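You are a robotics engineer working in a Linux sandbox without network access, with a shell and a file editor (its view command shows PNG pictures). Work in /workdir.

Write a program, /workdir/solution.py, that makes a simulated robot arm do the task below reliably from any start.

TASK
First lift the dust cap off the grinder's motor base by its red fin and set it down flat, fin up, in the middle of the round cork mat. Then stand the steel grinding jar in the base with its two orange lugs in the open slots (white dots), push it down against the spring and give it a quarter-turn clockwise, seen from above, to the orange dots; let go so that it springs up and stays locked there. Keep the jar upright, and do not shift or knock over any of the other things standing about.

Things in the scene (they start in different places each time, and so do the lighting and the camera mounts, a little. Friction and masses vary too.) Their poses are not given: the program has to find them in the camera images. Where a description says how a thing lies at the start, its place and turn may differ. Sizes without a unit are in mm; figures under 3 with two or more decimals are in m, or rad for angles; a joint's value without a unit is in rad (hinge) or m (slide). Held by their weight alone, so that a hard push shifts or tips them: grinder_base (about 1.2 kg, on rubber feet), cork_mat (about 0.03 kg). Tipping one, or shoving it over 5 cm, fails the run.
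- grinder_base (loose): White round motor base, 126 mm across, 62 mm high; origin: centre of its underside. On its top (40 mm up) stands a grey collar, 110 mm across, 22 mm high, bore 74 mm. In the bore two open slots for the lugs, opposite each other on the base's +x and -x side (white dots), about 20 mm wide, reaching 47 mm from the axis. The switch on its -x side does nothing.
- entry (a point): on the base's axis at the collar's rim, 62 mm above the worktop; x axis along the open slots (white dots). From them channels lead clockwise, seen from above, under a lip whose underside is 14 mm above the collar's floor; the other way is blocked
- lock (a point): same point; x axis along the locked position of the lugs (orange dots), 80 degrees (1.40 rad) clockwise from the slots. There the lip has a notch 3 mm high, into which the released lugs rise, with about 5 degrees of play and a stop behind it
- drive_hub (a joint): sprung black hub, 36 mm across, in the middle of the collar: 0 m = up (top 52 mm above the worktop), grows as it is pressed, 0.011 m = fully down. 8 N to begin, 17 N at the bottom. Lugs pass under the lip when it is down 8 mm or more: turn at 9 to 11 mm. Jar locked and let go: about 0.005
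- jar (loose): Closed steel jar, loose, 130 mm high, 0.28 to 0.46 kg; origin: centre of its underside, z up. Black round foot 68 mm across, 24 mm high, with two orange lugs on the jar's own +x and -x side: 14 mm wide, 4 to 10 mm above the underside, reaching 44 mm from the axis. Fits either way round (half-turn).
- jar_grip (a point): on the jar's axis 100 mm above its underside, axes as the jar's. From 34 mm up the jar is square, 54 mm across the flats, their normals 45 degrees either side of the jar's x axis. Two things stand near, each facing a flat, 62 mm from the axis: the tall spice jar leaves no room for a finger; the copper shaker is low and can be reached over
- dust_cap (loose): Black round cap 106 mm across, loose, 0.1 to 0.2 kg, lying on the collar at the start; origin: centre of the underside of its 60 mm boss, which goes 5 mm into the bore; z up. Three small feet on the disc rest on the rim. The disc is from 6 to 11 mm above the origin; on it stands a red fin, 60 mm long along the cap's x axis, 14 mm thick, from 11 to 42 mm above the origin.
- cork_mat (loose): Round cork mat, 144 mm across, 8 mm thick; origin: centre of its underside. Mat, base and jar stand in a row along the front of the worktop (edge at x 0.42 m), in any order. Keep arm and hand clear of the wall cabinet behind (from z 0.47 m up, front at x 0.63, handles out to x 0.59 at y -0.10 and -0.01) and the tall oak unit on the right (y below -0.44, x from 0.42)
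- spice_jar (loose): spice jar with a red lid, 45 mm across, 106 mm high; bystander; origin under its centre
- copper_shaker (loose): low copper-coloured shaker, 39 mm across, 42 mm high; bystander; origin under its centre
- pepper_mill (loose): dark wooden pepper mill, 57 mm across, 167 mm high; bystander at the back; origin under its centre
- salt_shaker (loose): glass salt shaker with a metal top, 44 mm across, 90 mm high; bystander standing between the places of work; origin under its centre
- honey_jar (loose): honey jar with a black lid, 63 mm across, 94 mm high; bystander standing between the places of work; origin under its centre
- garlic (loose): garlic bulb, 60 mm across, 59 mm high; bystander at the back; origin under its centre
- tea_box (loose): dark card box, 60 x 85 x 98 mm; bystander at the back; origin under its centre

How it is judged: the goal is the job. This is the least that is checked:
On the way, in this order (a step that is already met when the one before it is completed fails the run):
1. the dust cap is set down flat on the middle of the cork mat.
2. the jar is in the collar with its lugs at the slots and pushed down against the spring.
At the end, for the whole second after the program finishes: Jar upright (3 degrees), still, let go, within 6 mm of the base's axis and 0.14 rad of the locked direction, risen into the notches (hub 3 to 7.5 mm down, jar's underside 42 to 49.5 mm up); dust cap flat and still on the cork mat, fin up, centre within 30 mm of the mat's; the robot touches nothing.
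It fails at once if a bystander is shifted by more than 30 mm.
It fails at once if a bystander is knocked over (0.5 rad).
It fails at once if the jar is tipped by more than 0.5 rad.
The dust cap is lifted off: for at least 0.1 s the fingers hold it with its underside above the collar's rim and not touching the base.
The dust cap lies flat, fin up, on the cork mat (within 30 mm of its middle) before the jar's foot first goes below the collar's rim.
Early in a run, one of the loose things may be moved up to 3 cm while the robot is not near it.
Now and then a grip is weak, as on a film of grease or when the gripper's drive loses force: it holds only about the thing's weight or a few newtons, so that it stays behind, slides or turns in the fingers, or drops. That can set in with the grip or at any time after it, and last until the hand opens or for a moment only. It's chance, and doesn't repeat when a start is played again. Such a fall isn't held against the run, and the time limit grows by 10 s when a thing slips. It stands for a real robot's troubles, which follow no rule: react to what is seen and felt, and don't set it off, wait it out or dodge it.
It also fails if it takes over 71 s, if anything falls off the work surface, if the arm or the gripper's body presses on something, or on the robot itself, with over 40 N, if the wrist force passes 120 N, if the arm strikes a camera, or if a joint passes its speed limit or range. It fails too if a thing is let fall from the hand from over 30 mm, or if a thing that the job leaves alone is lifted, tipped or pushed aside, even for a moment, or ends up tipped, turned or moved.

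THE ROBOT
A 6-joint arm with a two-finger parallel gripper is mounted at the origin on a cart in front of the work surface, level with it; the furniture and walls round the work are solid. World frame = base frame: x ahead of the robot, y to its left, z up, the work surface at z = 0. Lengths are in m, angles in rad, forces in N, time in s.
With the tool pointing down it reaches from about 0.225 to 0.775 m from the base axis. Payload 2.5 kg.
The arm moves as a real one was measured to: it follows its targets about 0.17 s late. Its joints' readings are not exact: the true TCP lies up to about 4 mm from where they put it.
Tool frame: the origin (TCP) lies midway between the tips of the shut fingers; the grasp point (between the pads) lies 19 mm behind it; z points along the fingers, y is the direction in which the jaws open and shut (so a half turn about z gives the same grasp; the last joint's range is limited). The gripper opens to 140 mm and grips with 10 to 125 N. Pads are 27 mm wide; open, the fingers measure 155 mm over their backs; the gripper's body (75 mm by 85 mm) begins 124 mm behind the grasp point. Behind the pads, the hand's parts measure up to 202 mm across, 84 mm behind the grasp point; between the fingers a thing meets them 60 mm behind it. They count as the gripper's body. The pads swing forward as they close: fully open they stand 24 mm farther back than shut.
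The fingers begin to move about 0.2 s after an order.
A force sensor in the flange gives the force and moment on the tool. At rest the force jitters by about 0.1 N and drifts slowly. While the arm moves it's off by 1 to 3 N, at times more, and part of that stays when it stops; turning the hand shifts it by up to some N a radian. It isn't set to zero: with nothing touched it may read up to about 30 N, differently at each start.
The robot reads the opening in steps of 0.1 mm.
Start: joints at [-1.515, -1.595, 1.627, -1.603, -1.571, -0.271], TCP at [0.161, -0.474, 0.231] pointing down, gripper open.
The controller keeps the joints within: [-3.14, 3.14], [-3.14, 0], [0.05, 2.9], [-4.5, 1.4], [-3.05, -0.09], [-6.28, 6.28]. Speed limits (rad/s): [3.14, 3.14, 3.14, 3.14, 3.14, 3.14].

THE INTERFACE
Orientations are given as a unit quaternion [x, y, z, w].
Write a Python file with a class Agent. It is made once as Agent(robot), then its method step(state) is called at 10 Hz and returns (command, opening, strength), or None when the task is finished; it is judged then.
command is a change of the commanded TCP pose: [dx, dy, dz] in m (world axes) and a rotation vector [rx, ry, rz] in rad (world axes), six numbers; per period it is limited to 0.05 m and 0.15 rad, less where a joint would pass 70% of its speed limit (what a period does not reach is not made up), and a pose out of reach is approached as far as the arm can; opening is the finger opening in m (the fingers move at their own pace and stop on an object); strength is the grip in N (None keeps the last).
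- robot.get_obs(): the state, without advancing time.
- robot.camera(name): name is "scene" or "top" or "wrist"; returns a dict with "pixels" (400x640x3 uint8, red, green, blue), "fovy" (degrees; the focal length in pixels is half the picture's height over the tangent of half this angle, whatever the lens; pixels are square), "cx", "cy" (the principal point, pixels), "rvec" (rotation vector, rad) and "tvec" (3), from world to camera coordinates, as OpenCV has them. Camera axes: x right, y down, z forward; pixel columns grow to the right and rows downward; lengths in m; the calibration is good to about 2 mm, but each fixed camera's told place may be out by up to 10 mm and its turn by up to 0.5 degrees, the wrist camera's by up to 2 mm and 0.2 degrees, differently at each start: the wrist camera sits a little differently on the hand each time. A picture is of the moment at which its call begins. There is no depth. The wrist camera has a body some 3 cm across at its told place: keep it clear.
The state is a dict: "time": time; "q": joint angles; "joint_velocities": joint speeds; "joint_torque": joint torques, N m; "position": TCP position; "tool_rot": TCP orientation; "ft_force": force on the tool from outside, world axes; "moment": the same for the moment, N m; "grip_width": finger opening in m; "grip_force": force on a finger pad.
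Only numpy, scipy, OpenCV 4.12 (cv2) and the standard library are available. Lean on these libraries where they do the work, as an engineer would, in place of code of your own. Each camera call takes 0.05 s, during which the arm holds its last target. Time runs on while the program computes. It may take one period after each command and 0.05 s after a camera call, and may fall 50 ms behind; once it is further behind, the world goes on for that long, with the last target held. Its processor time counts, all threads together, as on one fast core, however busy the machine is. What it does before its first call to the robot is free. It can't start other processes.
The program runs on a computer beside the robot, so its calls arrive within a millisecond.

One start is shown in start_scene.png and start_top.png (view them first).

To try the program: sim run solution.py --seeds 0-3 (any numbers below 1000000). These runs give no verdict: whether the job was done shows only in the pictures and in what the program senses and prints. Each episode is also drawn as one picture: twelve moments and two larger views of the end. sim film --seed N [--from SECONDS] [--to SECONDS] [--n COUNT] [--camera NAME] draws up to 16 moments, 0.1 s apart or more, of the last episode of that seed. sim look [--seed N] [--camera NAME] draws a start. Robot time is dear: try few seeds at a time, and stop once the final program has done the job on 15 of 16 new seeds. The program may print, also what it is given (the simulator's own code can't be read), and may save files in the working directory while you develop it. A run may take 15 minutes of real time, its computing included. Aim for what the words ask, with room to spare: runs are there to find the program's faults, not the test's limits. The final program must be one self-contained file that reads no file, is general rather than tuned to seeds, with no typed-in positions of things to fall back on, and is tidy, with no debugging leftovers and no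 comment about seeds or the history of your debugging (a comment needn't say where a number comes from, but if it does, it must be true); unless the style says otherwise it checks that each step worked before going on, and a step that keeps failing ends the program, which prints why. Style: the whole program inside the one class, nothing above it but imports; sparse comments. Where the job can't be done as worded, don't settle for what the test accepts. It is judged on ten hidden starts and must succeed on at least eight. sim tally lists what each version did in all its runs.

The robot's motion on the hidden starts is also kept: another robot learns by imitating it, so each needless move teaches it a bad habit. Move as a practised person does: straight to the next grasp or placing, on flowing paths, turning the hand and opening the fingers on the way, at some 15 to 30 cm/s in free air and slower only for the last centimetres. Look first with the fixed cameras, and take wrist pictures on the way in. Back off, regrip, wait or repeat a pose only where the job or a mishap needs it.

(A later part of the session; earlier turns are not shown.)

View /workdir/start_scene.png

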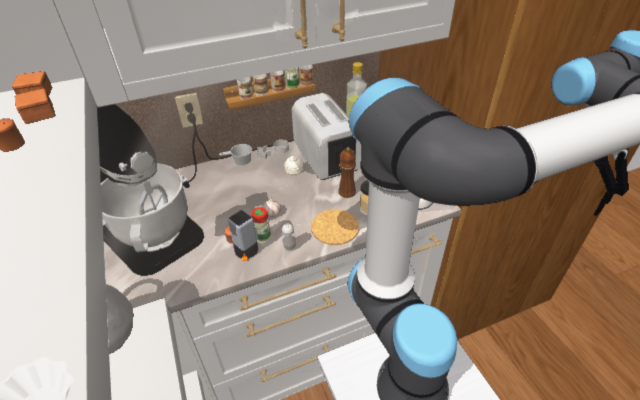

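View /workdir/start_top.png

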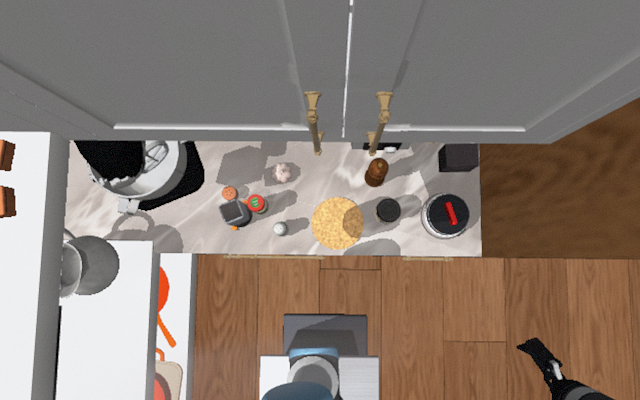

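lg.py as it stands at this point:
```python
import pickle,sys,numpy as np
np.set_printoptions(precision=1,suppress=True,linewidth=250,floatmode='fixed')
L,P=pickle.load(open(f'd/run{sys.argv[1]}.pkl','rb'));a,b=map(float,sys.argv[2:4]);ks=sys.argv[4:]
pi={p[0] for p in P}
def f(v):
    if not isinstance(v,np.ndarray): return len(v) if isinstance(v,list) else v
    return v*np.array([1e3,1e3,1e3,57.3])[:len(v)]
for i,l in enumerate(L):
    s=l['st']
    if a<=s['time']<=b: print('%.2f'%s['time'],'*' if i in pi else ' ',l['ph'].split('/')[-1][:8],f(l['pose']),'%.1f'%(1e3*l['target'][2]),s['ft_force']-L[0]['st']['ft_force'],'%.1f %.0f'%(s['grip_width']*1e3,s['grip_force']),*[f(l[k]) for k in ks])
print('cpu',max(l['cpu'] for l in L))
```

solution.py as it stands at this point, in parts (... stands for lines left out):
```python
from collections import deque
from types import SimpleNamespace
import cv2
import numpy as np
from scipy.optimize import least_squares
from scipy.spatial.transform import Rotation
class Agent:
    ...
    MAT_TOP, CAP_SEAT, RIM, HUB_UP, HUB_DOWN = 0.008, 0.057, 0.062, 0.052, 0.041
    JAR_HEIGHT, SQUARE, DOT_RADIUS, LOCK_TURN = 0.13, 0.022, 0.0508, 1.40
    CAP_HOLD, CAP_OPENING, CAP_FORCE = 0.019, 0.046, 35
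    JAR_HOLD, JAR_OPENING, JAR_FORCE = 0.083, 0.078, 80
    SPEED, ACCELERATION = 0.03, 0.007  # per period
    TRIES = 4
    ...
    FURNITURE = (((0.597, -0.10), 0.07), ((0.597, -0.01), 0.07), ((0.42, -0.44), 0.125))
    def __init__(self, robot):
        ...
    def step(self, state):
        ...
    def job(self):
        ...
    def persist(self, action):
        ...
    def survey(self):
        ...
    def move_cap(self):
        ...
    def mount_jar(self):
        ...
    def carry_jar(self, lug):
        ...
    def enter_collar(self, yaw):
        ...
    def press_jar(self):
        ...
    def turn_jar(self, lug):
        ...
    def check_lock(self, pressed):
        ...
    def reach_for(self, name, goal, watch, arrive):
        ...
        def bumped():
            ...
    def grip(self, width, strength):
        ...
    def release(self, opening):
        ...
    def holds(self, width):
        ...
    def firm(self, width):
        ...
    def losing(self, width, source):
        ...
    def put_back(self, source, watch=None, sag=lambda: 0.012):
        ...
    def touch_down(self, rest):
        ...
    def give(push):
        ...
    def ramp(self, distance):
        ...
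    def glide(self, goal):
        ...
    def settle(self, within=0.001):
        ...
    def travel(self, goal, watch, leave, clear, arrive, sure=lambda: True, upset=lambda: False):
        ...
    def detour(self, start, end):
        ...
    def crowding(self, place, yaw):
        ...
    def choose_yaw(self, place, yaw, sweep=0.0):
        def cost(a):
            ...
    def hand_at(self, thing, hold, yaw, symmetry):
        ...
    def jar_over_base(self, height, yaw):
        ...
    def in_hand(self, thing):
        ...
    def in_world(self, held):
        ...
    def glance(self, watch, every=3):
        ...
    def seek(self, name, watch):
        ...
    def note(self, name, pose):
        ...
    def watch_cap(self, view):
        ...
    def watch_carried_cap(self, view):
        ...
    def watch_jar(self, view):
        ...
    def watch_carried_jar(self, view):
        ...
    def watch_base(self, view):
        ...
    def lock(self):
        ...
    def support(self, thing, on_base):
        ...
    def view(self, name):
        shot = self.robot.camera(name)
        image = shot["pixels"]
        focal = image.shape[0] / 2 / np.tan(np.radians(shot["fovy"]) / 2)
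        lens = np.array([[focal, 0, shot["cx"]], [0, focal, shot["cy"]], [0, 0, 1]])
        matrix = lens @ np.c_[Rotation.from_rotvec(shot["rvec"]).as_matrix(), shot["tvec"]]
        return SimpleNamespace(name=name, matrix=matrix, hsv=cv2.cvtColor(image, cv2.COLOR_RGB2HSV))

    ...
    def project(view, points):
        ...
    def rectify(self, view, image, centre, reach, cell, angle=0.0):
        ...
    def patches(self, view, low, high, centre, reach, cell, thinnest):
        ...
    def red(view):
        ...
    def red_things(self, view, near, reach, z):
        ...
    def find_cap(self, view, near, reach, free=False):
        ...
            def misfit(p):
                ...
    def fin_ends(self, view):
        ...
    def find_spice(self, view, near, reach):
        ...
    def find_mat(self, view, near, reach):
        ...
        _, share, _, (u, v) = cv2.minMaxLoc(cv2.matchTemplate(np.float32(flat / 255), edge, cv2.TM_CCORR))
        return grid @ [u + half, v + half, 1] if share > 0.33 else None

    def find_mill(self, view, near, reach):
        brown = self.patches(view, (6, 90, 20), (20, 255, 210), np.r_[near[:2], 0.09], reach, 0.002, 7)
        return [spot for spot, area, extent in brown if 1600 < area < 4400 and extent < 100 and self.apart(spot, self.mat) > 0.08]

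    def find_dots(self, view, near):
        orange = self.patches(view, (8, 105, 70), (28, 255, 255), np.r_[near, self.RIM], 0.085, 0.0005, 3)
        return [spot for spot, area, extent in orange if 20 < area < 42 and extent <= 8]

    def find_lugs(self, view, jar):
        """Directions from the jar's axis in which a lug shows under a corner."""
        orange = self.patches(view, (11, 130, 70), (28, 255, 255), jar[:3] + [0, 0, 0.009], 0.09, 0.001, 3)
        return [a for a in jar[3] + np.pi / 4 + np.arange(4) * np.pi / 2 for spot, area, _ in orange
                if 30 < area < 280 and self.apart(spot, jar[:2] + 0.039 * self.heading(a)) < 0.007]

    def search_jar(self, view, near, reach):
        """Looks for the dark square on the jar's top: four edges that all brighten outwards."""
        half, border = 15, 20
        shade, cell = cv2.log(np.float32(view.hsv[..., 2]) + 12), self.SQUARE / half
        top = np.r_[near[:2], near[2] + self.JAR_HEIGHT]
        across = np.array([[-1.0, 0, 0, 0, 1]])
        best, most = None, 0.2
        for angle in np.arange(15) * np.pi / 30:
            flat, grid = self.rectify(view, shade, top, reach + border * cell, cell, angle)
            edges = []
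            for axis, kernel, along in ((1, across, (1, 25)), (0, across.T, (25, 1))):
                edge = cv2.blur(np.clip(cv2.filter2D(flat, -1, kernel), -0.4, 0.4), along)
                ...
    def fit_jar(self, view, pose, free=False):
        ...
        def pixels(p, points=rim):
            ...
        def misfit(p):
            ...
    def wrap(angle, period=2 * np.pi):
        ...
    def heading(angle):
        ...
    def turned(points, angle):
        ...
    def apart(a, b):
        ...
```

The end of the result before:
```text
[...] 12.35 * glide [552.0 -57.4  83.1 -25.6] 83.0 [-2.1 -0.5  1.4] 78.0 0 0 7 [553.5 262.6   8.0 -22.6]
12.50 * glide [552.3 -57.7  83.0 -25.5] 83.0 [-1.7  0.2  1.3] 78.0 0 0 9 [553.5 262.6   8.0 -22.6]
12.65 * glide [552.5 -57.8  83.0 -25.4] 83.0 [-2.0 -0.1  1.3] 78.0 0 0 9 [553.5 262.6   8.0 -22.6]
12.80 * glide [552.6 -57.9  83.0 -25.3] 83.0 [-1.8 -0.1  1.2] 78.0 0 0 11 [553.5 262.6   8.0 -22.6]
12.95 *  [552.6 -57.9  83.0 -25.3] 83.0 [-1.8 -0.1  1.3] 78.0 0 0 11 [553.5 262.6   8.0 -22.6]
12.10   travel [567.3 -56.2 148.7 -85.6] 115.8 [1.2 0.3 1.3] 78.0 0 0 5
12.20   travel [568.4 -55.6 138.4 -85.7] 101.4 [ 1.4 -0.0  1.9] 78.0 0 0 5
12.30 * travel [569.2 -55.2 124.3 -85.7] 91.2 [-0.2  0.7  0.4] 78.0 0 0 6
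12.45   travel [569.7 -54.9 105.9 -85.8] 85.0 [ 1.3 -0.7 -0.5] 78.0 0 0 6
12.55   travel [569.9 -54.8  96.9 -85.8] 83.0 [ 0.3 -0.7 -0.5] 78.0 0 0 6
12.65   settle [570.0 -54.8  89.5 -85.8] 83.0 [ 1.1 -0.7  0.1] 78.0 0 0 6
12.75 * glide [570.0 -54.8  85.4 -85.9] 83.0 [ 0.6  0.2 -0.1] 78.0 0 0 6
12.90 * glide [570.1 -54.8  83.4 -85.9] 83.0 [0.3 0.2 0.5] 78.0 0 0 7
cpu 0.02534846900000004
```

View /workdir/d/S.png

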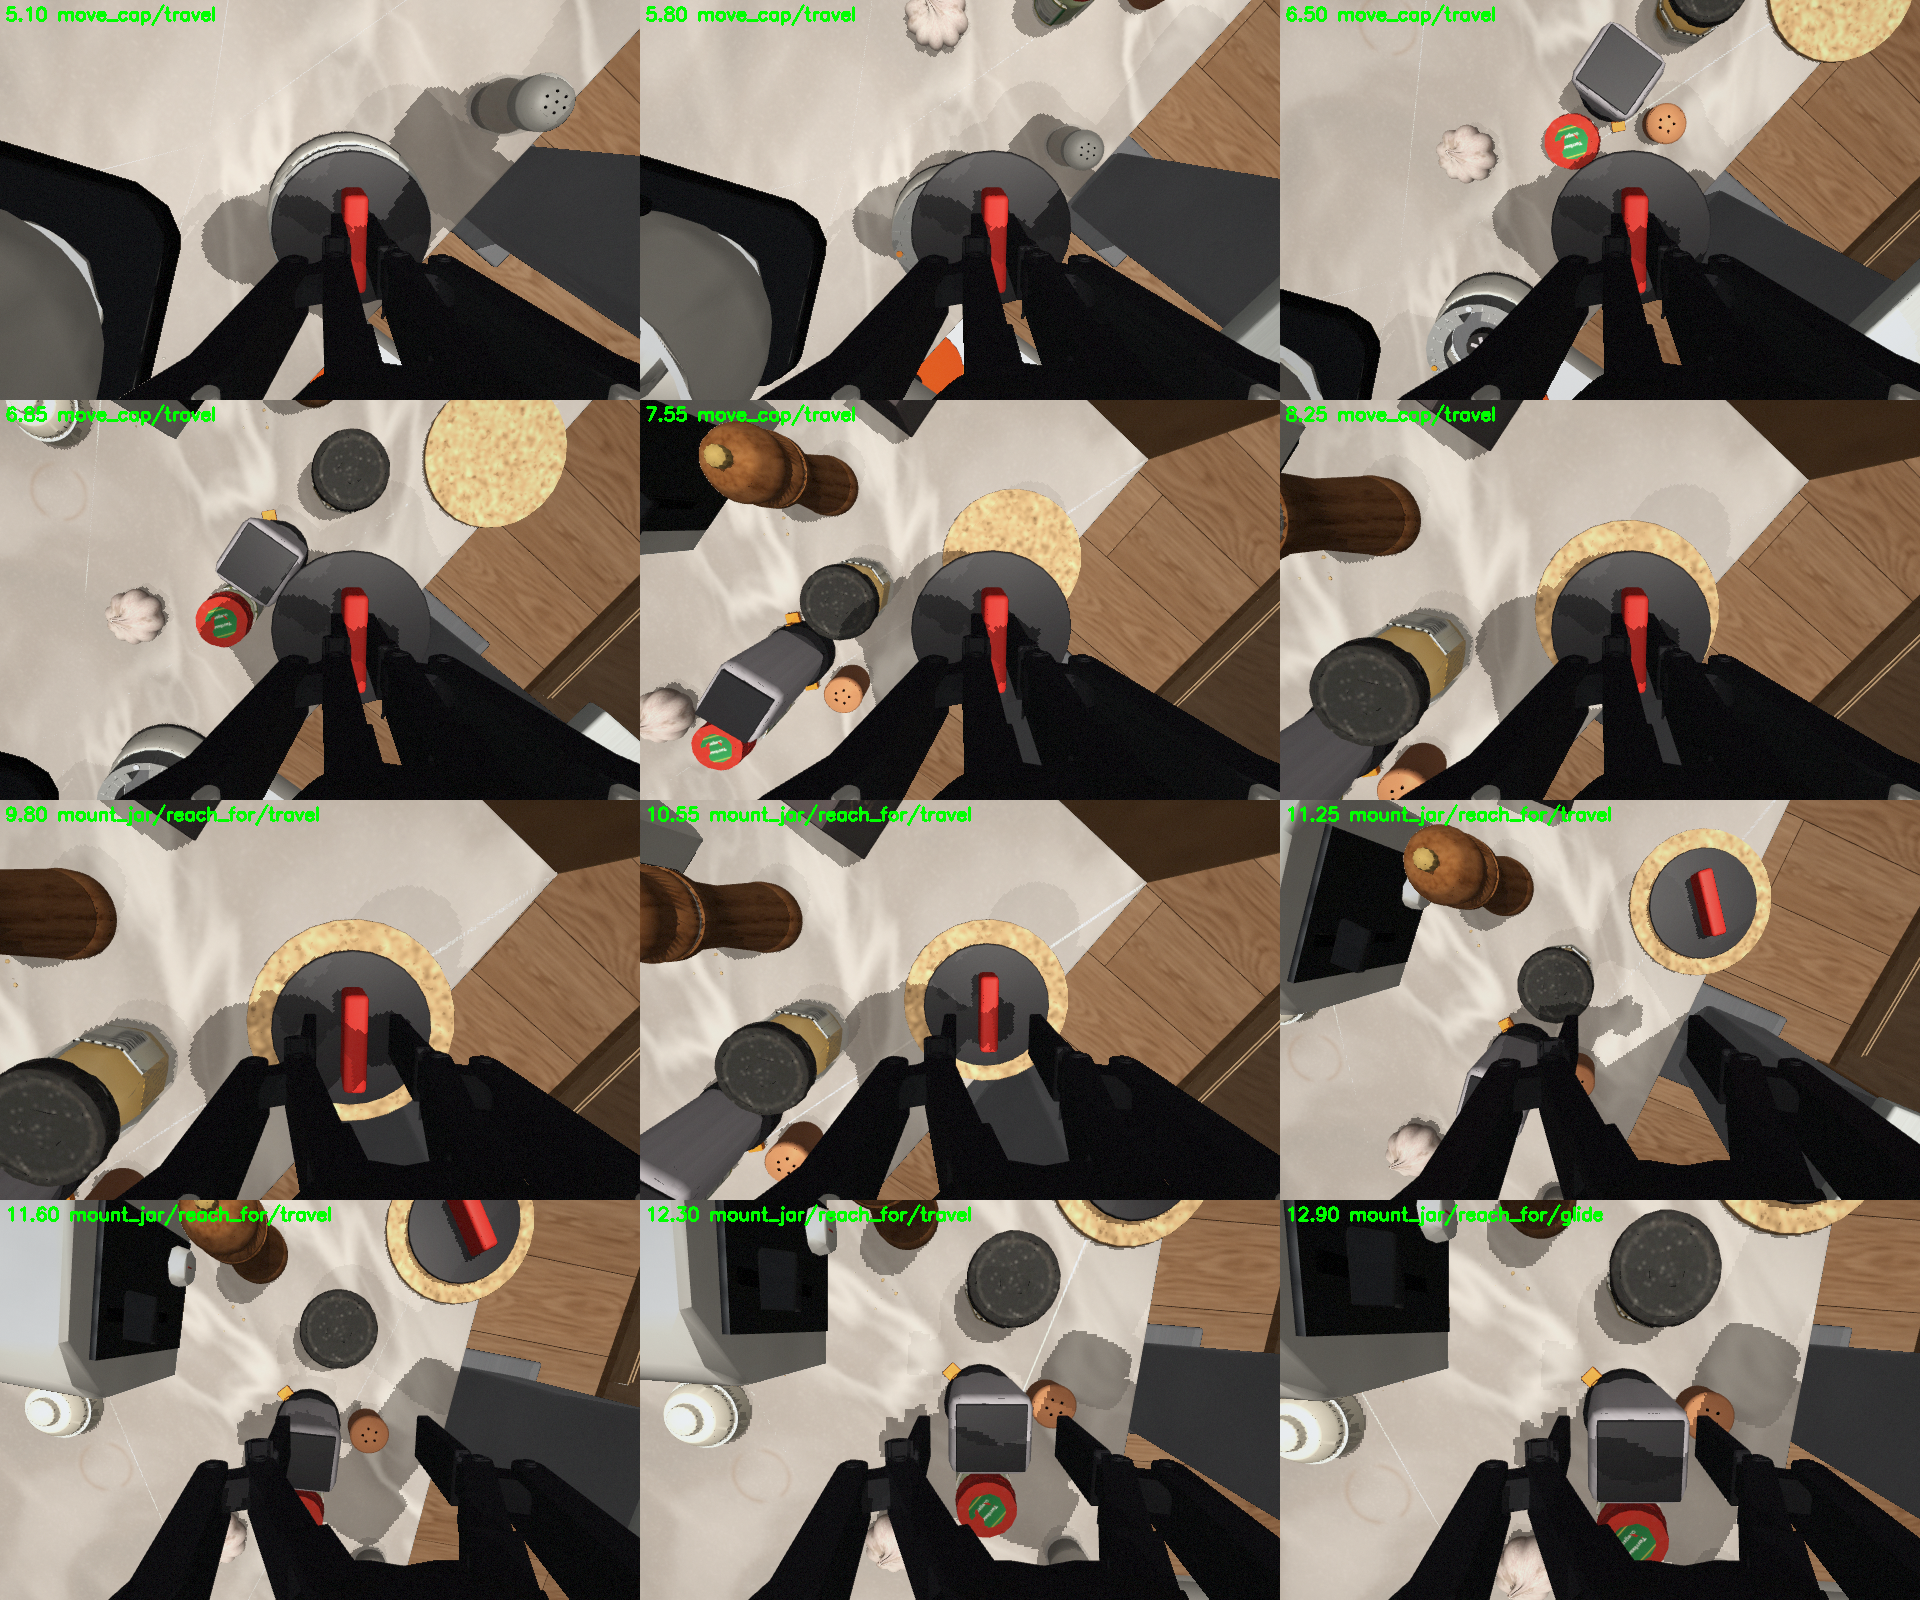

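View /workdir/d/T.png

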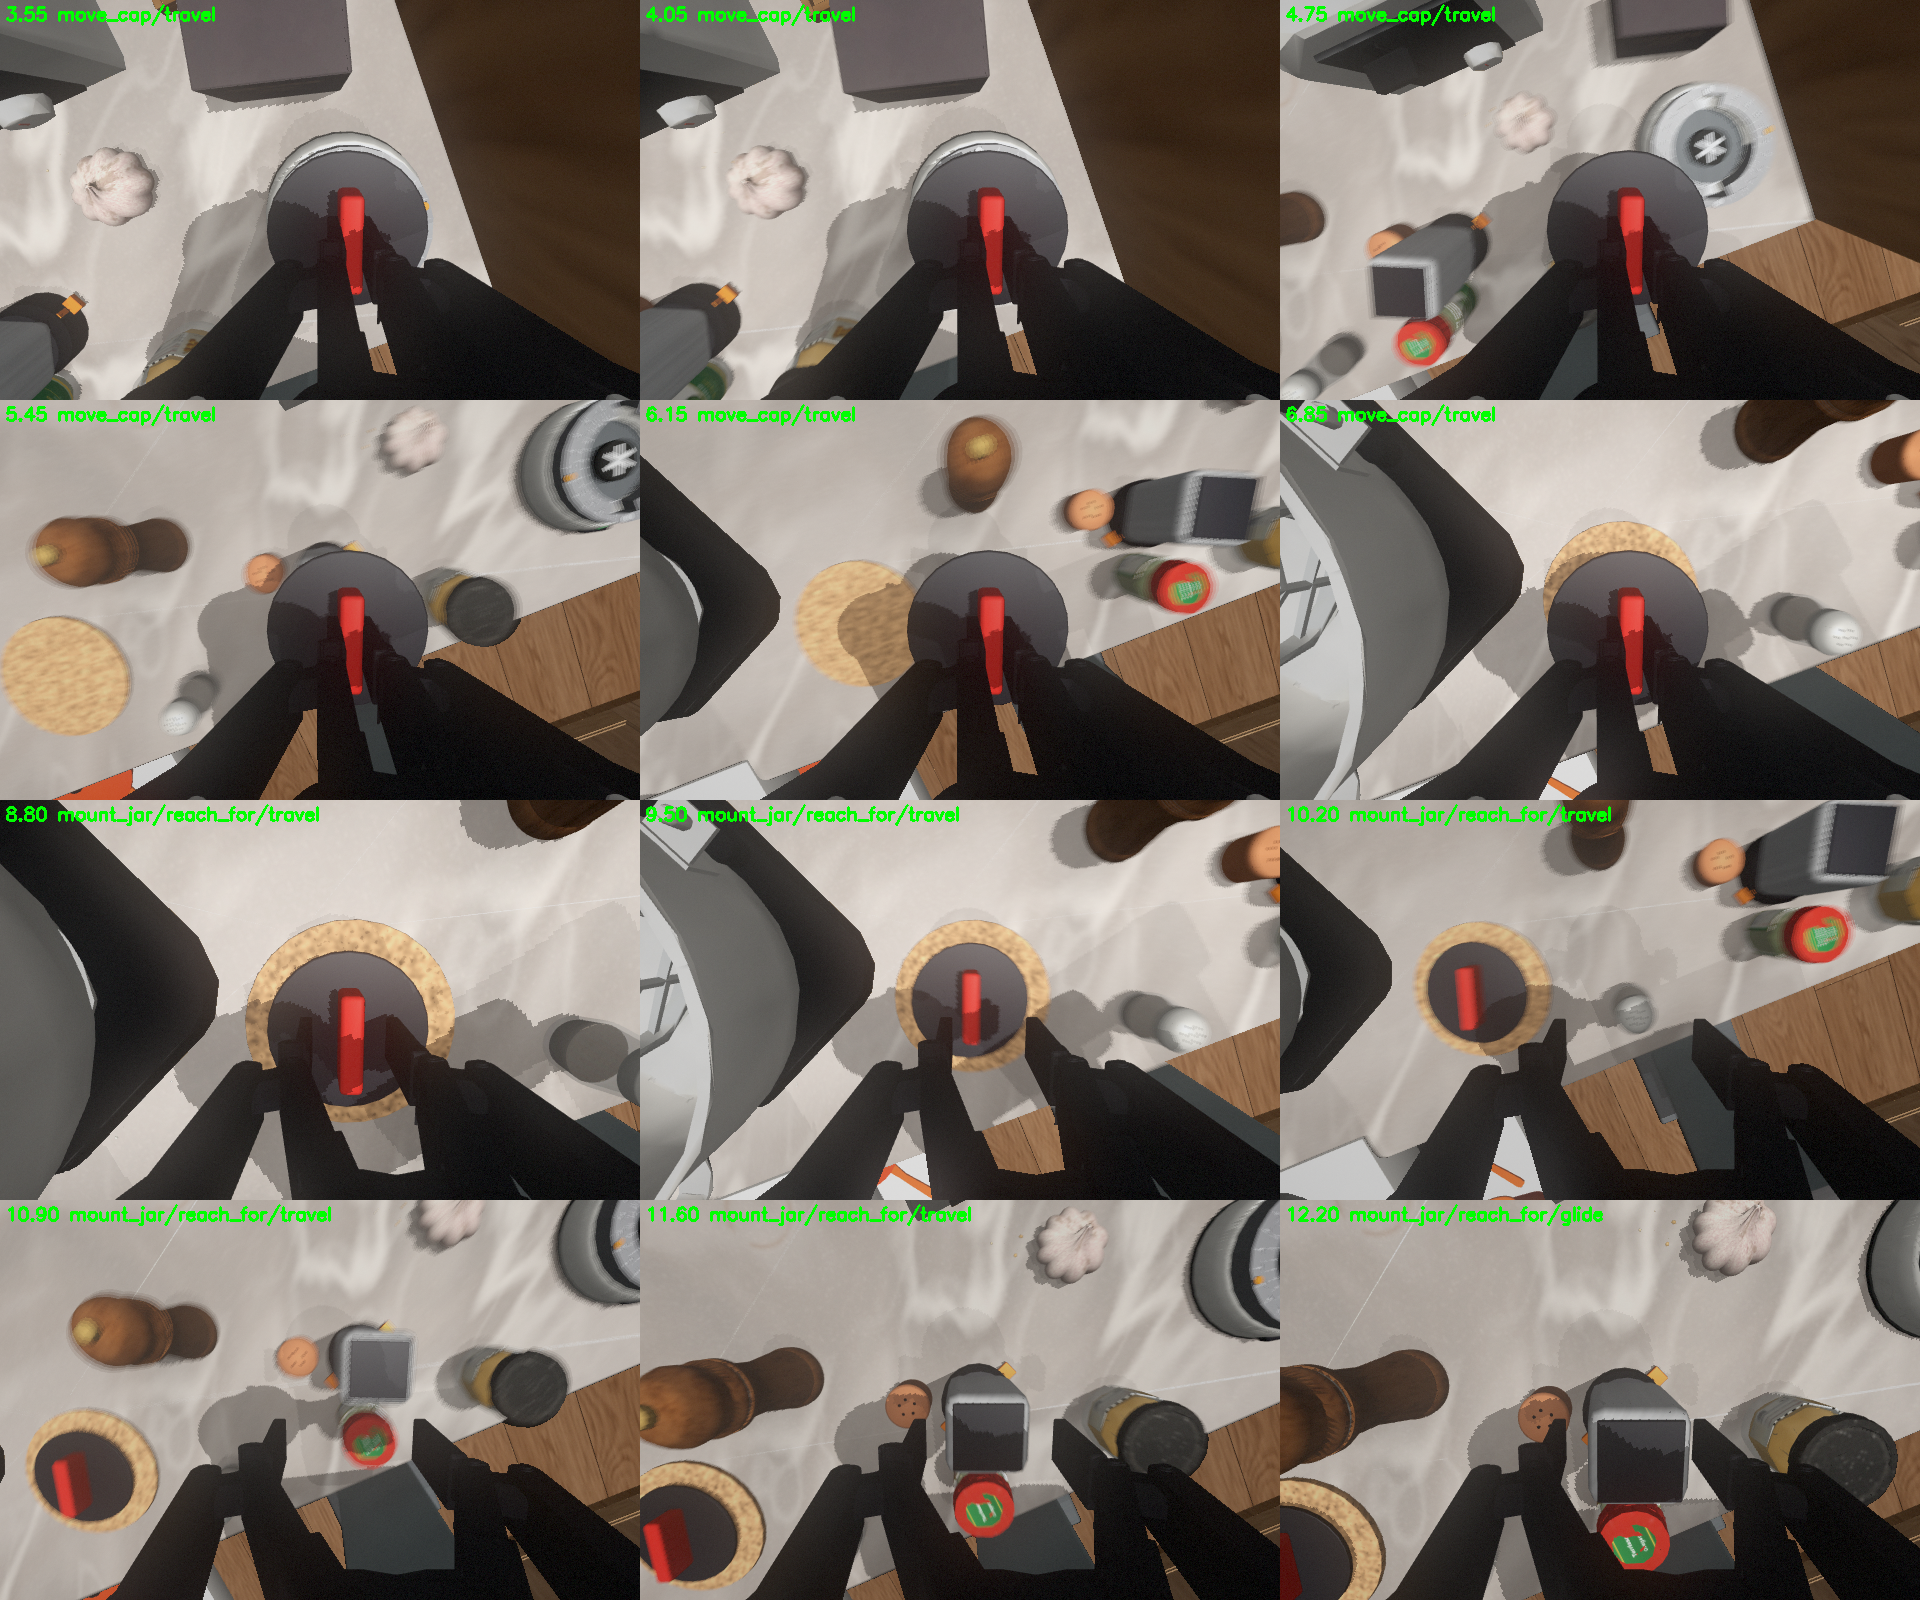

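```bash
cd /workdir; python3 - <<'E'
s=open('solution.py').read()
a=s.index('    def find_dots'); b=s.index('    def find_lugs')
s=s[:a]+'''    def find_dots(self, view, near):
        """Orange dots on the rim, told by their summed colour, which blur spreads but does not change."""
        cell = 0.00075
        flat, grid = self.rectify(view, view.rgb, np.r_[near, self.RIM], 0.095, cell)
        red, green, blue = cv2.split(np.float32(flat))
        orange = cv2.GaussianBlur(np.minimum(red - blue, 2.5 * (green - blue)), (0, 0), 1)
        orange = cv2.morphologyEx(orange, cv2.MORPH_TOPHAT, cv2.getStructuringElement(cv2.MORPH_ELLIPSE, (19, 19)))
        count, labels, stats, _ = cv2.connectedComponentsWithStats(np.uint8(orange > 35))
        dots = []
        for label in range(1, count):
            if stats[label, 4] > 25 and stats[label, 2:4].max() * cell < 0.018:
                blob = cv2.moments(orange * (labels == label))
                if 2500 < blob["m00"] < 13000:
                    dots.append((grid @ [blob["m10"], blob["m01"], blob["m00"]])[:2] / blob["m00"])
        return dots

'''+s[b:]
s=s.replace("matrix=matrix, hsv","matrix=matrix, rgb=image, hsv")
open('solution.py','w').write(s)
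open('tmpsol.py','w').write(s.replace('dots.append((grid @ [blob["m10"], blob["m01"], blob["m00"]])[:2] / blob["m00"])','dots.append(np.r_[(grid @ [blob["m10"], blob["m01"], blob["m00"]])[:2] / blob["m00"],blob["m00"],stats[label,2:4].max()*cell*1000])').replace('2500 < blob["m00"] < 13000','1000 < blob["m00"] < 30000'))
E
cat > t2.py <<'E'
import pickle,numpy as np,sys
from tmpsol import Agent
class R:
    def camera(s,n): return s.c
r=R();A=Agent(r)
for sd in sys.argv[1:]:
    L,P=pickle.load(open(f'd/run{sd}.pkl','rb'));B=L[-1]['base']
    cap=[l['cap'] for l in L if l['ph']=='move_cap/grip'][0]
    print('seed',sd,'cap-base',((cap[:2]-B)*1e3).round(1))
    for i,n,c in P:
        r.c=c;d=A.find_dots(A.view(n),B)
        if d:
            pr=[(((a+b)[:2]/2-B).__mul__(1e3).round(1).tolist(),round(float(np.degrees(np.arctan2(a[1]-b[1],a[0]-b[0])))%180,1),round(float(A.apart(a,b))*1e3,1)) for k,a in enumerate(d) for b in d[:k] if abs(A.apart(a,b)-.1016)<.006]
            print(' %.2f'%L[i]['st']['time'],n,L[i]['ph'][-12:],['r%.1f a%.1f m%d e%d'%(A.apart(p,B)*1e3,np.degrees(np.arctan2(p[1]-B[1],p[0]-B[0]))%180,p[2],p[3]) for p in d],pr)
E
python3 t2.py 5 15 6 0; python3 lg.py 15 5.4 8.8 slid
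python3 - <<'E'
import pickle,cv2,numpy as np
o=pickle.load(open('/workdir/d/start2.pkl','rb'))
cv2.imwrite('/workdir/d/T.png',np.vstack([cv2.resize(o['top']['pixels'][70:170,280:420],None,fx=7,fy=7),cv2.resize(o['scene']['pixels'][0:70,260:400],None,fx=7,fy=7)])[...,::-1])
E
```

View /workdir/d/T.png

```text
seed 5 cap-base [0. 0.]
 2.00 wrist h_for/travel ['r50.2 a61.3 m2974 e6'] []
 2.35 wrist h_for/travel ['r50.7 a60.2 m2642 e6'] []
 2.70 wrist h_for/travel ['r122.1 a48.7 m4439 e11', 'r51.4 a59.3 m2527 e5'] []
 3.40 wrist h_for/travel ['r112.0 a37.2 m14284 e16', 'r89.2 a37.5 m5760 e13'] []
 3.75 wrist h_for/travel ['r64.3 a170.9 m1745 e6'] []
 4.10 wrist h_for/travel ['r101.6 a23.4 m1944 e6', 'r60.5 a169.4 m1421 e6'] []
 4.85 wrist e_cap/travel ['r61.6 a24.7 m2010 e8'] []
 5.10 wrist e_cap/travel ['r60.1 a21.3 m4342 e16'] []
 5.45 wrist e_cap/travel ['r101.9 a22.4 m2295 e11', 'r71.9 a35.1 m1926 e8', 'r73.7 a14.1 m5386 e12', 'r77.0 a152.3 m1614 e5'] []
 5.80 wrist e_cap/travel ['r112.9 a39.7 m3608 e9', 'r109.8 a30.9 m2631 e9', 'r51.4 a58.3 m7240 e7', 'r106.3 a126.6 m2103 e7', 'r128.8 a133.2 m2560 e7'] [([-18.2, 64.5], 155.3, 99.5)]
 6.15 wrist e_cap/travel ['r111.5 a33.4 m7623 e16', 'r68.7 a15.1 m8689 e14', 'r82.7 a147.9 m6423 e9', 'r52.1 a57.9 m7952 e7', 'r118.0 a132.9 m7359 e9'] [([-21.2, 44.0], 0.1, 97.7), ([-73.3, 34.3], 97.6, 105.3)]
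 6.50 wrist e_cap/travel ['r82.5 a0.5 m4265 e6', 'r53.1 a57.5 m7910 e7'] []
 12.75 top r/seek/glide ['r52.3 a61.6 m8118 e9', 'r49.5 a54.0 m7090 e8'] [([2.1, -3.0], 57.9, 101.5)]
 13.05 top r/seek/glide ['r52.3 a61.6 m8304 e9', 'r49.5 a54.0 m6982 e8'] [([2.1, -3.0], 57.9, 101.5)]
 13.35 top r/seek/glide ['r52.3 a61.6 m8004 e9', 'r49.4 a54.0 m6975 e8'] [([2.1, -3.0], 57.9, 101.5)]
 13.65 top  ['r52.3 a61.5 m8098 e9', 'r49.5 a53.9 m7179 e8'] [([2.1, -3.0], 57.8, 101.5)]
seed 15 cap-base [0. 0.]
 3.55 wrist e_cap/travel ['r52.9 a85.4 m2955 e6', 'r93.3 a173.5 m2548 e6', 'r94.7 a168.8 m1580 e6'] []
 3.70 wrist e_cap/travel ['r52.9 a85.3 m2927 e6', 'r93.8 a171.5 m5450 e14'] []
 4.05 wrist e_cap/travel ['r95.0 a171.0 m4624 e14'] []
 4.40 wrist e_cap/travel ['r49.1 a84.3 m5044 e7'] []
 4.75 wrist e_cap/travel ['r47.3 a83.9 m3862 e9'] []
 5.10 wrist e_cap/travel ['r48.1 a83.6 m8367 e11', 'r56.1 a87.8 m5477 e10'] [([-1.6, 4.1], 85.8, 104.1)]
 5.45 wrist e_cap/travel ['r56.8 a87.8 m7776 e12'] []
 10.90 wrist h_for/travel ['r49.9 a87.2 m7355 e10'] []
 11.25 wrist h_for/travel ['r51.8 a87.5 m7189 e6'] []
 11.60 wrist h_for/travel ['r53.2 a87.4 m7319 e8'] []
 12.05 top r/seek/glide ['r52.2 a84.8 m4960 e7', 'r49.6 a87.0 m5417 e8'] [([-1.1, -1.2], 85.9, 101.8)]
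 12.35 top r/seek/glide ['r52.1 a84.8 m4794 e7', 'r49.6 a87.0 m5578 e8'] [([-1.1, -1.2], 85.9, 101.8)]
 12.65 top r/seek/glide ['r52.1 a84.8 m4817 e7', 'r49.6 a87.0 m5357 e8'] [([-1.1, -1.2], 85.9, 101.7)]
 12.95 top  ['r52.2 a84.8 m4926 e7', 'r49.6 a87.0 m5479 e8'] [([-1.1, -1.2], 85.9, 101.7)]
seed 6 cap-base [-0.1  0.8]
 2.00 wrist h_for/travel ['r48.7 a88.3 m3371 e6'] []
 2.35 wrist h_for/travel ['r129.1 a42.9 m2904 e16', 'r49.6 a86.6 m2560 e6', 'r130.7 a136.2 m4859 e12'] [([-48.8, -68.7], 22.7, 99.4)]
 2.70 wrist h_for/travel ['r50.3 a85.5 m1915 e6', 'r93.7 a16.6 m3556 e14'] []
 3.05 wrist h_for/travel ['r96.7 a72.8 m13553 e14'] []
 3.40 wrist h_for/travel ['r77.7 a4.3 m1822 e6'] []
 3.75 wrist h_for/travel ['r86.7 a75.8 m28858 e14'] []
 4.60 wrist e_cap/travel ['r116.4 a54.1 m1634 e6', 'r84.8 a77.4 m27476 e14'] []
 4.75 wrist e_cap/travel ['r116.5 a54.0 m1645 e6', 'r84.8 a77.4 m27434 e14'] []
 5.10 wrist e_cap/travel ['r85.8 a76.7 m28312 e14', 'r109.8 a130.5 m3084 e9'] []
 5.45 wrist e_cap/travel ['r91.7 a75.9 m26982 e15', 'r95.4 a167.8 m1559 e6', 'r53.7 a84.7 m4591 e7', 'r99.7 a139.5 m3212 e9'] [([-44.1, 36.8], 18.7, 103.7)]
 5.80 wrist e_cap/travel ['r79.9 a7.9 m1388 e6', 'r100.3 a160.0 m2166 e9', 'r53.7 a84.5 m8064 e7'] [([-37.0, 21.2], 37.4, 106.0), ([-44.6, 43.9], 10.9, 101.2)]
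 6.15 wrist e_cap/travel ['r112.3 a33.1 m2362 e8', 'r48.2 a85.1 m8180 e7', 'r55.0 a83.9 m8298 e7'] [([0.8, 3.3], 84.5, 103.2)]
 6.50 wrist e_cap/travel ['r47.1 a85.4 m8678 e7', 'r56.5 a83.8 m8414 e8'] [([1.2, 4.6], 84.5, 103.5)]
 6.85 wrist e_cap/travel ['r45.7 a85.8 m9183 e8'] []
 10.55 wrist h_for/travel ['r46.0 a86.9 m5395 e6'] []
 10.90 wrist h_for/travel ['r127.5 a44.0 m6915 e12', 'r46.8 a85.6 m8573 e8', 'r56.8 a83.5 m8456 e7'] [([-47.7, -67.6], 25.4, 97.6), ([1.4, 4.9], 84.5, 103.6)]
 11.25 wrist h_for/travel ['r55.3 a83.8 m8152 e7'] []
 11.60 wrist h_for/travel ['r48.8 a85.1 m7350 e7', 'r54.4 a84.1 m8079 e7'] [([0.7, 2.7], 84.6, 103.2)]
 11.95 wrist h_for/travel ['r48.9 a84.8 m7305 e6', 'r54.0 a84.2 m8290 e7'] [([0.5, 2.5], 84.5, 103.0)]
 12.30 wrist h_for/travel ['r49.1 a85.0 m7006 e7', 'r94.4 a176.1 m2295 e9', 'r53.9 a84.3 m8093 e7'] [([-49.2, -21.3], 148.4, 105.6), ([0.6, 2.3], 84.6, 103.0)]
 13.15 wrist y_jar/travel ['r49.4 a84.7 m7917 e7', 'r86.0 a30.9 m1273 e6', 'r53.9 a84.3 m8383 e7'] [([0.4, 2.2], 84.5, 103.3)]
 13.30 wrist y_jar/travel ['r49.5 a84.8 m7777 e7', 'r85.9 a31.0 m1287 e6', 'r54.0 a84.2 m8325 e7'] [([0.5, 2.2], 84.5, 103.4)]
 13.65 wrist y_jar/travel ['r116.4 a45.4 m1679 e5', 'r49.4 a84.8 m8040 e7', 'r84.8 a27.2 m1269 e6', 'r53.9 a84.1 m8219 e7'] [([0.5, 2.3], 84.5, 103.3)]
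 14.00 wrist y_jar/travel ['r49.0 a84.8 m7449 e6', 'r54.0 a84.2 m7809 e7'] [([0.5, 2.4], 84.5, 102.9)]
 14.35 wrist y_jar/travel ['r49.0 a84.6 m7204 e7', 'r53.8 a84.2 m7699 e7'] [([0.4, 2.4], 84.4, 102.8)]
 14.70 wrist y_jar/travel ['r49.6 a84.3 m6986 e7', 'r98.2 a146.5 m4198 e12', 'r52.9 a84.6 m7021 e7'] [([0.1, 1.6], 84.5, 102.6)]
 15.05 wrist y_jar/travel ['r52.1 a84.9 m6856 e7'] []
 15.40 wrist y_jar/travel ['r51.3 a85.0 m6861 e6'] []
 15.75 wrist y_jar/travel ['r112.0 a32.6 m1405 e6', 'r51.1 a84.9 m6892 e6'] []
 16.00 wrist enter_collar ['r50.8 a84.8 m6840 e7'] []
 16.25 wrist enter_collar ['r50.7 a84.6 m7012 e7'] []
 16.50 wrist enter_collar ['r50.7 a84.7 m7209 e7'] []
 16.75 wrist enter_collar ['r93.5 a147.8 m2195 e9', 'r50.7 a84.6 m7082 e7'] []
 16.90 wrist ar/press_jar ['r93.2 a147.5 m2663 e9', 'r50.7 a84.6 m6951 e7'] []
 17.25 wrist ar/press_jar ['r50.7 a84.7 m6974 e7', 'r93.4 a146.4 m3447 e8'] []
 17.60 wrist ar/press_jar ['r50.8 a84.6 m7047 e7', 'r93.2 a145.4 m3372 e9'] []
 17.95 wrist ar/press_jar ['r50.6 a84.6 m7100 e7', 'r93.2 a145.0 m3326 e9'] []
 20.40 wrist _jar/release ['r49.9 a84.0 m7203 e6', 'r34.5 a89.8 m7914 e15', 'r87.9 a168.3 m4667 e11'] [([-45.7, -15.9], 140.2, 105.3), ([-43.1, -8.3], 148.7, 100.6)]
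 20.85 wrist  ['r49.9 a84.2 m7288 e7', 'r34.5 a88.7 m8194 e15', 'r75.2 a0.9 m6141 e10', 'r52.7 a84.8 m7426 e7'] [([-0.1, 1.4], 84.5, 102.6), ([-35.2, 25.6], 33.8, 96.4)]
 20.85 wrist  ['r49.9 a84.2 m7275 e7', 'r34.5 a88.7 m8270 e15', 'r74.9 a1.1 m5945 e10', 'r52.7 a84.7 m7375 e7'] [([-0.1, 1.4], 84.5, 102.6), ([-35.0, 25.5], 34.0, 96.3)]
seed 0 cap-base [-0.  -0.3]
 0.95 wrist h_for/travel ['r53.7 a126.3 m2162 e5'] []
 5.45 wrist e_cap/travel ['r50.4 a119.8 m9114 e7'] []
 5.80 wrist e_cap/travel ['r49.9 a119.2 m9514 e8'] []
 8.80 wrist h_for/travel ['r49.8 a119.1 m9704 e8'] []
 9.15 wrist h_for/travel ['r52.8 a122.6 m9701 e8', 'r49.4 a119.6 m9584 e7'] [([2.0, -0.8], 121.1, 102.1)]
 9.50 wrist h_for/travel ['r53.0 a121.9 m9201 e7'] []
 9.85 wrist h_for/travel ['r49.1 a121.1 m8778 e7'] []
 10.20 wrist h_for/travel ['r49.1 a122.1 m5107 e6'] []
 10.55 wrist h_for/travel ['r95.4 a82.5 m1648 e11', 'r53.0 a119.2 m9971 e7', 'r49.1 a122.9 m9854 e8'] [([-0.4, -2.5], 121.0, 102.1)]
 10.90 wrist h_for/travel ['r84.7 a84.9 m5713 e14', 'r53.0 a118.4 m10321 e8', 'r49.1 a124.0 m10586 e8'] [([-1.1, -3.0], 121.1, 102.0)]
 11.25 wrist h_for/travel ['r53.3 a117.9 m10685 e8', 'r49.0 a124.7 m10454 e8'] [([-1.5, -3.4], 121.1, 102.2)]
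 11.60 wrist h_for/travel ['r49.0 a124.7 m10435 e8'] []
 13.35 wrist y_jar/travel ['r48.9 a124.7 m10225 e7'] []
 13.70 wrist y_jar/travel ['r53.2 a117.8 m10027 e8', 'r49.0 a124.6 m10656 e8'] [([-1.5, -3.4], 121.1, 102.0)]
 14.05 wrist y_jar/travel ['r52.7 a118.7 m10054 e7', 'r49.4 a123.6 m10320 e8'] [([-1.0, -2.6], 121.1, 101.9)]
 14.40 wrist y_jar/travel ['r52.3 a119.9 m9724 e7', 'r49.8 a122.3 m9637 e8'] [([-0.3, -1.6], 121.1, 102.1)]
 14.75 wrist y_jar/travel ['r51.9 a120.9 m9973 e7', 'r50.2 a121.3 m5864 e7'] [([0.3, -0.8], 121.1, 102.1)]
 15.10 wrist y_jar/travel ['r51.3 a121.5 m8585 e7'] []
 15.45 wrist y_jar/travel ['r50.8 a121.7 m5783 e7'] []
 15.80 wrist y_jar/travel ['r50.7 a121.4 m5956 e6'] []
 16.05 wrist enter_collar ['r50.7 a121.4 m6302 e7'] []
 16.30 wrist enter_collar ['r50.8 a121.3 m6250 e6'] []
 16.55 wrist enter_collar ['r50.8 a121.2 m6346 e6'] []
 16.80 wrist ar/press_jar ['r50.8 a121.2 m6243 e6'] []
 16.95 wrist ar/press_jar ['r50.8 a121.2 m6314 e6'] []
 17.30 wrist ar/press_jar ['r50.8 a121.1 m6166 e6'] []
 17.65 wrist ar/press_jar ['r50.7 a121.1 m6087 e6'] []
 18.00 wrist ar/press_jar ['r50.7 a121.1 m6097 e6', 'r38.3 a25.4 m29504 e16'] []
 20.45 wrist _jar/release ['r33.5 a125.7 m6772 e12', 'r48.9 a121.4 m8640 e7'] []
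 20.90 wrist  ['r53.4 a120.9 m6145 e7', 'r33.4 a123.7 m7792 e12', 'r48.8 a121.3 m8677 e7'] [([1.0, -2.1], 121.1, 102.2)]
 20.90 wrist  ['r53.4 a120.8 m6154 e7', 'r33.4 a123.7 m7772 e12', 'r48.8 a121.3 m8688 e7'] [([1.0, -2.1], 121.1, 102.2)]
5.45 * travel [530.7 -57.8 175.0 -22.7] 175.1 [-1.6 -0.3 -0.8] 12.4 36 False
5.60   travel [533.0 -17.3 175.0 -22.6] 175.1 [-1.1 -2.2 -3.3] 12.4 36 False
5.70   travel [534.5   8.7 175.0 -22.6] 175.1 [-1.8 -1.1 -0.5] 13.0 23 False
5.80 * travel [536.2  38.2 174.9 -22.6] 175.1 [-2.3 -0.6 -1.2] 13.0 23 False
5.95   travel [538.2  77.5 175.0 -22.6] 175.1 [-2.1 -1.1 -2.0] 13.0 23 False
6.05   travel [539.5 102.7 175.0 -22.6] 172.9 [-2.4 -0.1  0.0] 13.0 23 False
6.15 * travel [541.4 131.5 174.9 -22.6] 166.4 [-1.3 -0.3 -0.2] 13.0 23 False
6.30   travel [544.1 170.3 173.0 -22.6] 155.5 [-2.3 -1.4  0.5] 13.0 23 False
6.40   travel [546.5 194.4 168.7 -22.6] 140.3 [-0.9 -1.3 -0.6] 13.0 23 False
6.50 * travel [549.1 218.9 160.3 -22.6] 121.7 [-1.6  0.2 -0.9] 13.0 23 False
6.65   travel [551.6 245.1 143.7 -22.6] 103.1 [-2.3  0.1 -0.1] 13.0 23 False
6.75   travel [552.5 255.8 130.0 -22.6] 84.4 [-1.8  0.9  0.3] 13.0 23 False
6.85 * travel [552.7 262.3 112.9 -22.6] 65.8 [-2.3  1.5 -0.4] 13.0 23 False
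7.00   travel [552.3 265.3  89.5 -22.6] 50.6 [-2.3  0.2  1.0] 13.0 23 False
7.10   travel [552.4 265.2  74.8 -22.6] 39.7 [-1.1  0.4 -0.6] 13.0 23 False
7.20 * travel [552.2 264.8  59.6 -22.6] 33.2 [-1.3 -0.8 -1.4] 13.0 23 False
7.35   travel [551.9 264.2  43.5 -22.6] 31.0 [-1.5  0.6 -1.1] 13.0 23 False
7.45   touch_do [552.5 263.6  37.1 -22.6] 30.2 [-1.8  0.3 -0.7] 13.0 23 False
7.55   touch_do [553.0 262.9  33.1 -22.6] 29.4 [-2.0  0.4  0.2] 13.0 23 False
7.65   touch_do [553.2 262.7  31.0 -22.6] 28.6 [-2.0  0.2  0.0] 13.0 23 False
7.75   touch_do [553.3 262.6  29.9 -22.6] 27.8 [-1.8  0.7 -0.4] 13.0 23 False
7.85   touch_do [553.4 262.5  29.0 -22.6] 27.0 [-1.5 -0.3  0.1] 13.0 23 False
7.95   touch_do [553.4 262.5  28.1 -22.6] 26.2 [-2.1 -0.2 -0.4] 13.0 23 False
8.05   touch_do [553.4 262.5  27.3 -22.6] 25.4 [-2.4  0.4 -0.5] 13.0 23 False
8.15   touch_do [553.5 262.5  26.6 -22.6] 26.6 [-2.9 -1.1  3.6] 13.0 23 False
8.25   release [553.6 262.4  26.2 -22.6] 26.6 [-2.6 -1.4  3.6] 13.1 23 False
8.35   release [553.5 262.5  26.3 -22.6] 26.6 [-1.9  0.5  0.4] 13.1 22 False
8.45   release [553.4 262.5  26.4 -22.6] 26.6 [-1.8 -0.1  0.1] 13.1 22 False
8.55   release [553.5 262.6  26.6 -22.6] 26.6 [-1.5 -0.3  1.2] 35.4 0 False
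8.65 * travel [553.5 262.6  26.6 -22.6] 30.0 [-1.8  0.2  1.2] 46.0 0 False
8.80 * travel [553.4 262.5  26.9 -22.6] 40.3 [-1.1 -0.2  1.1] 46.0 0 False
cpu 0.028018261000000044
```

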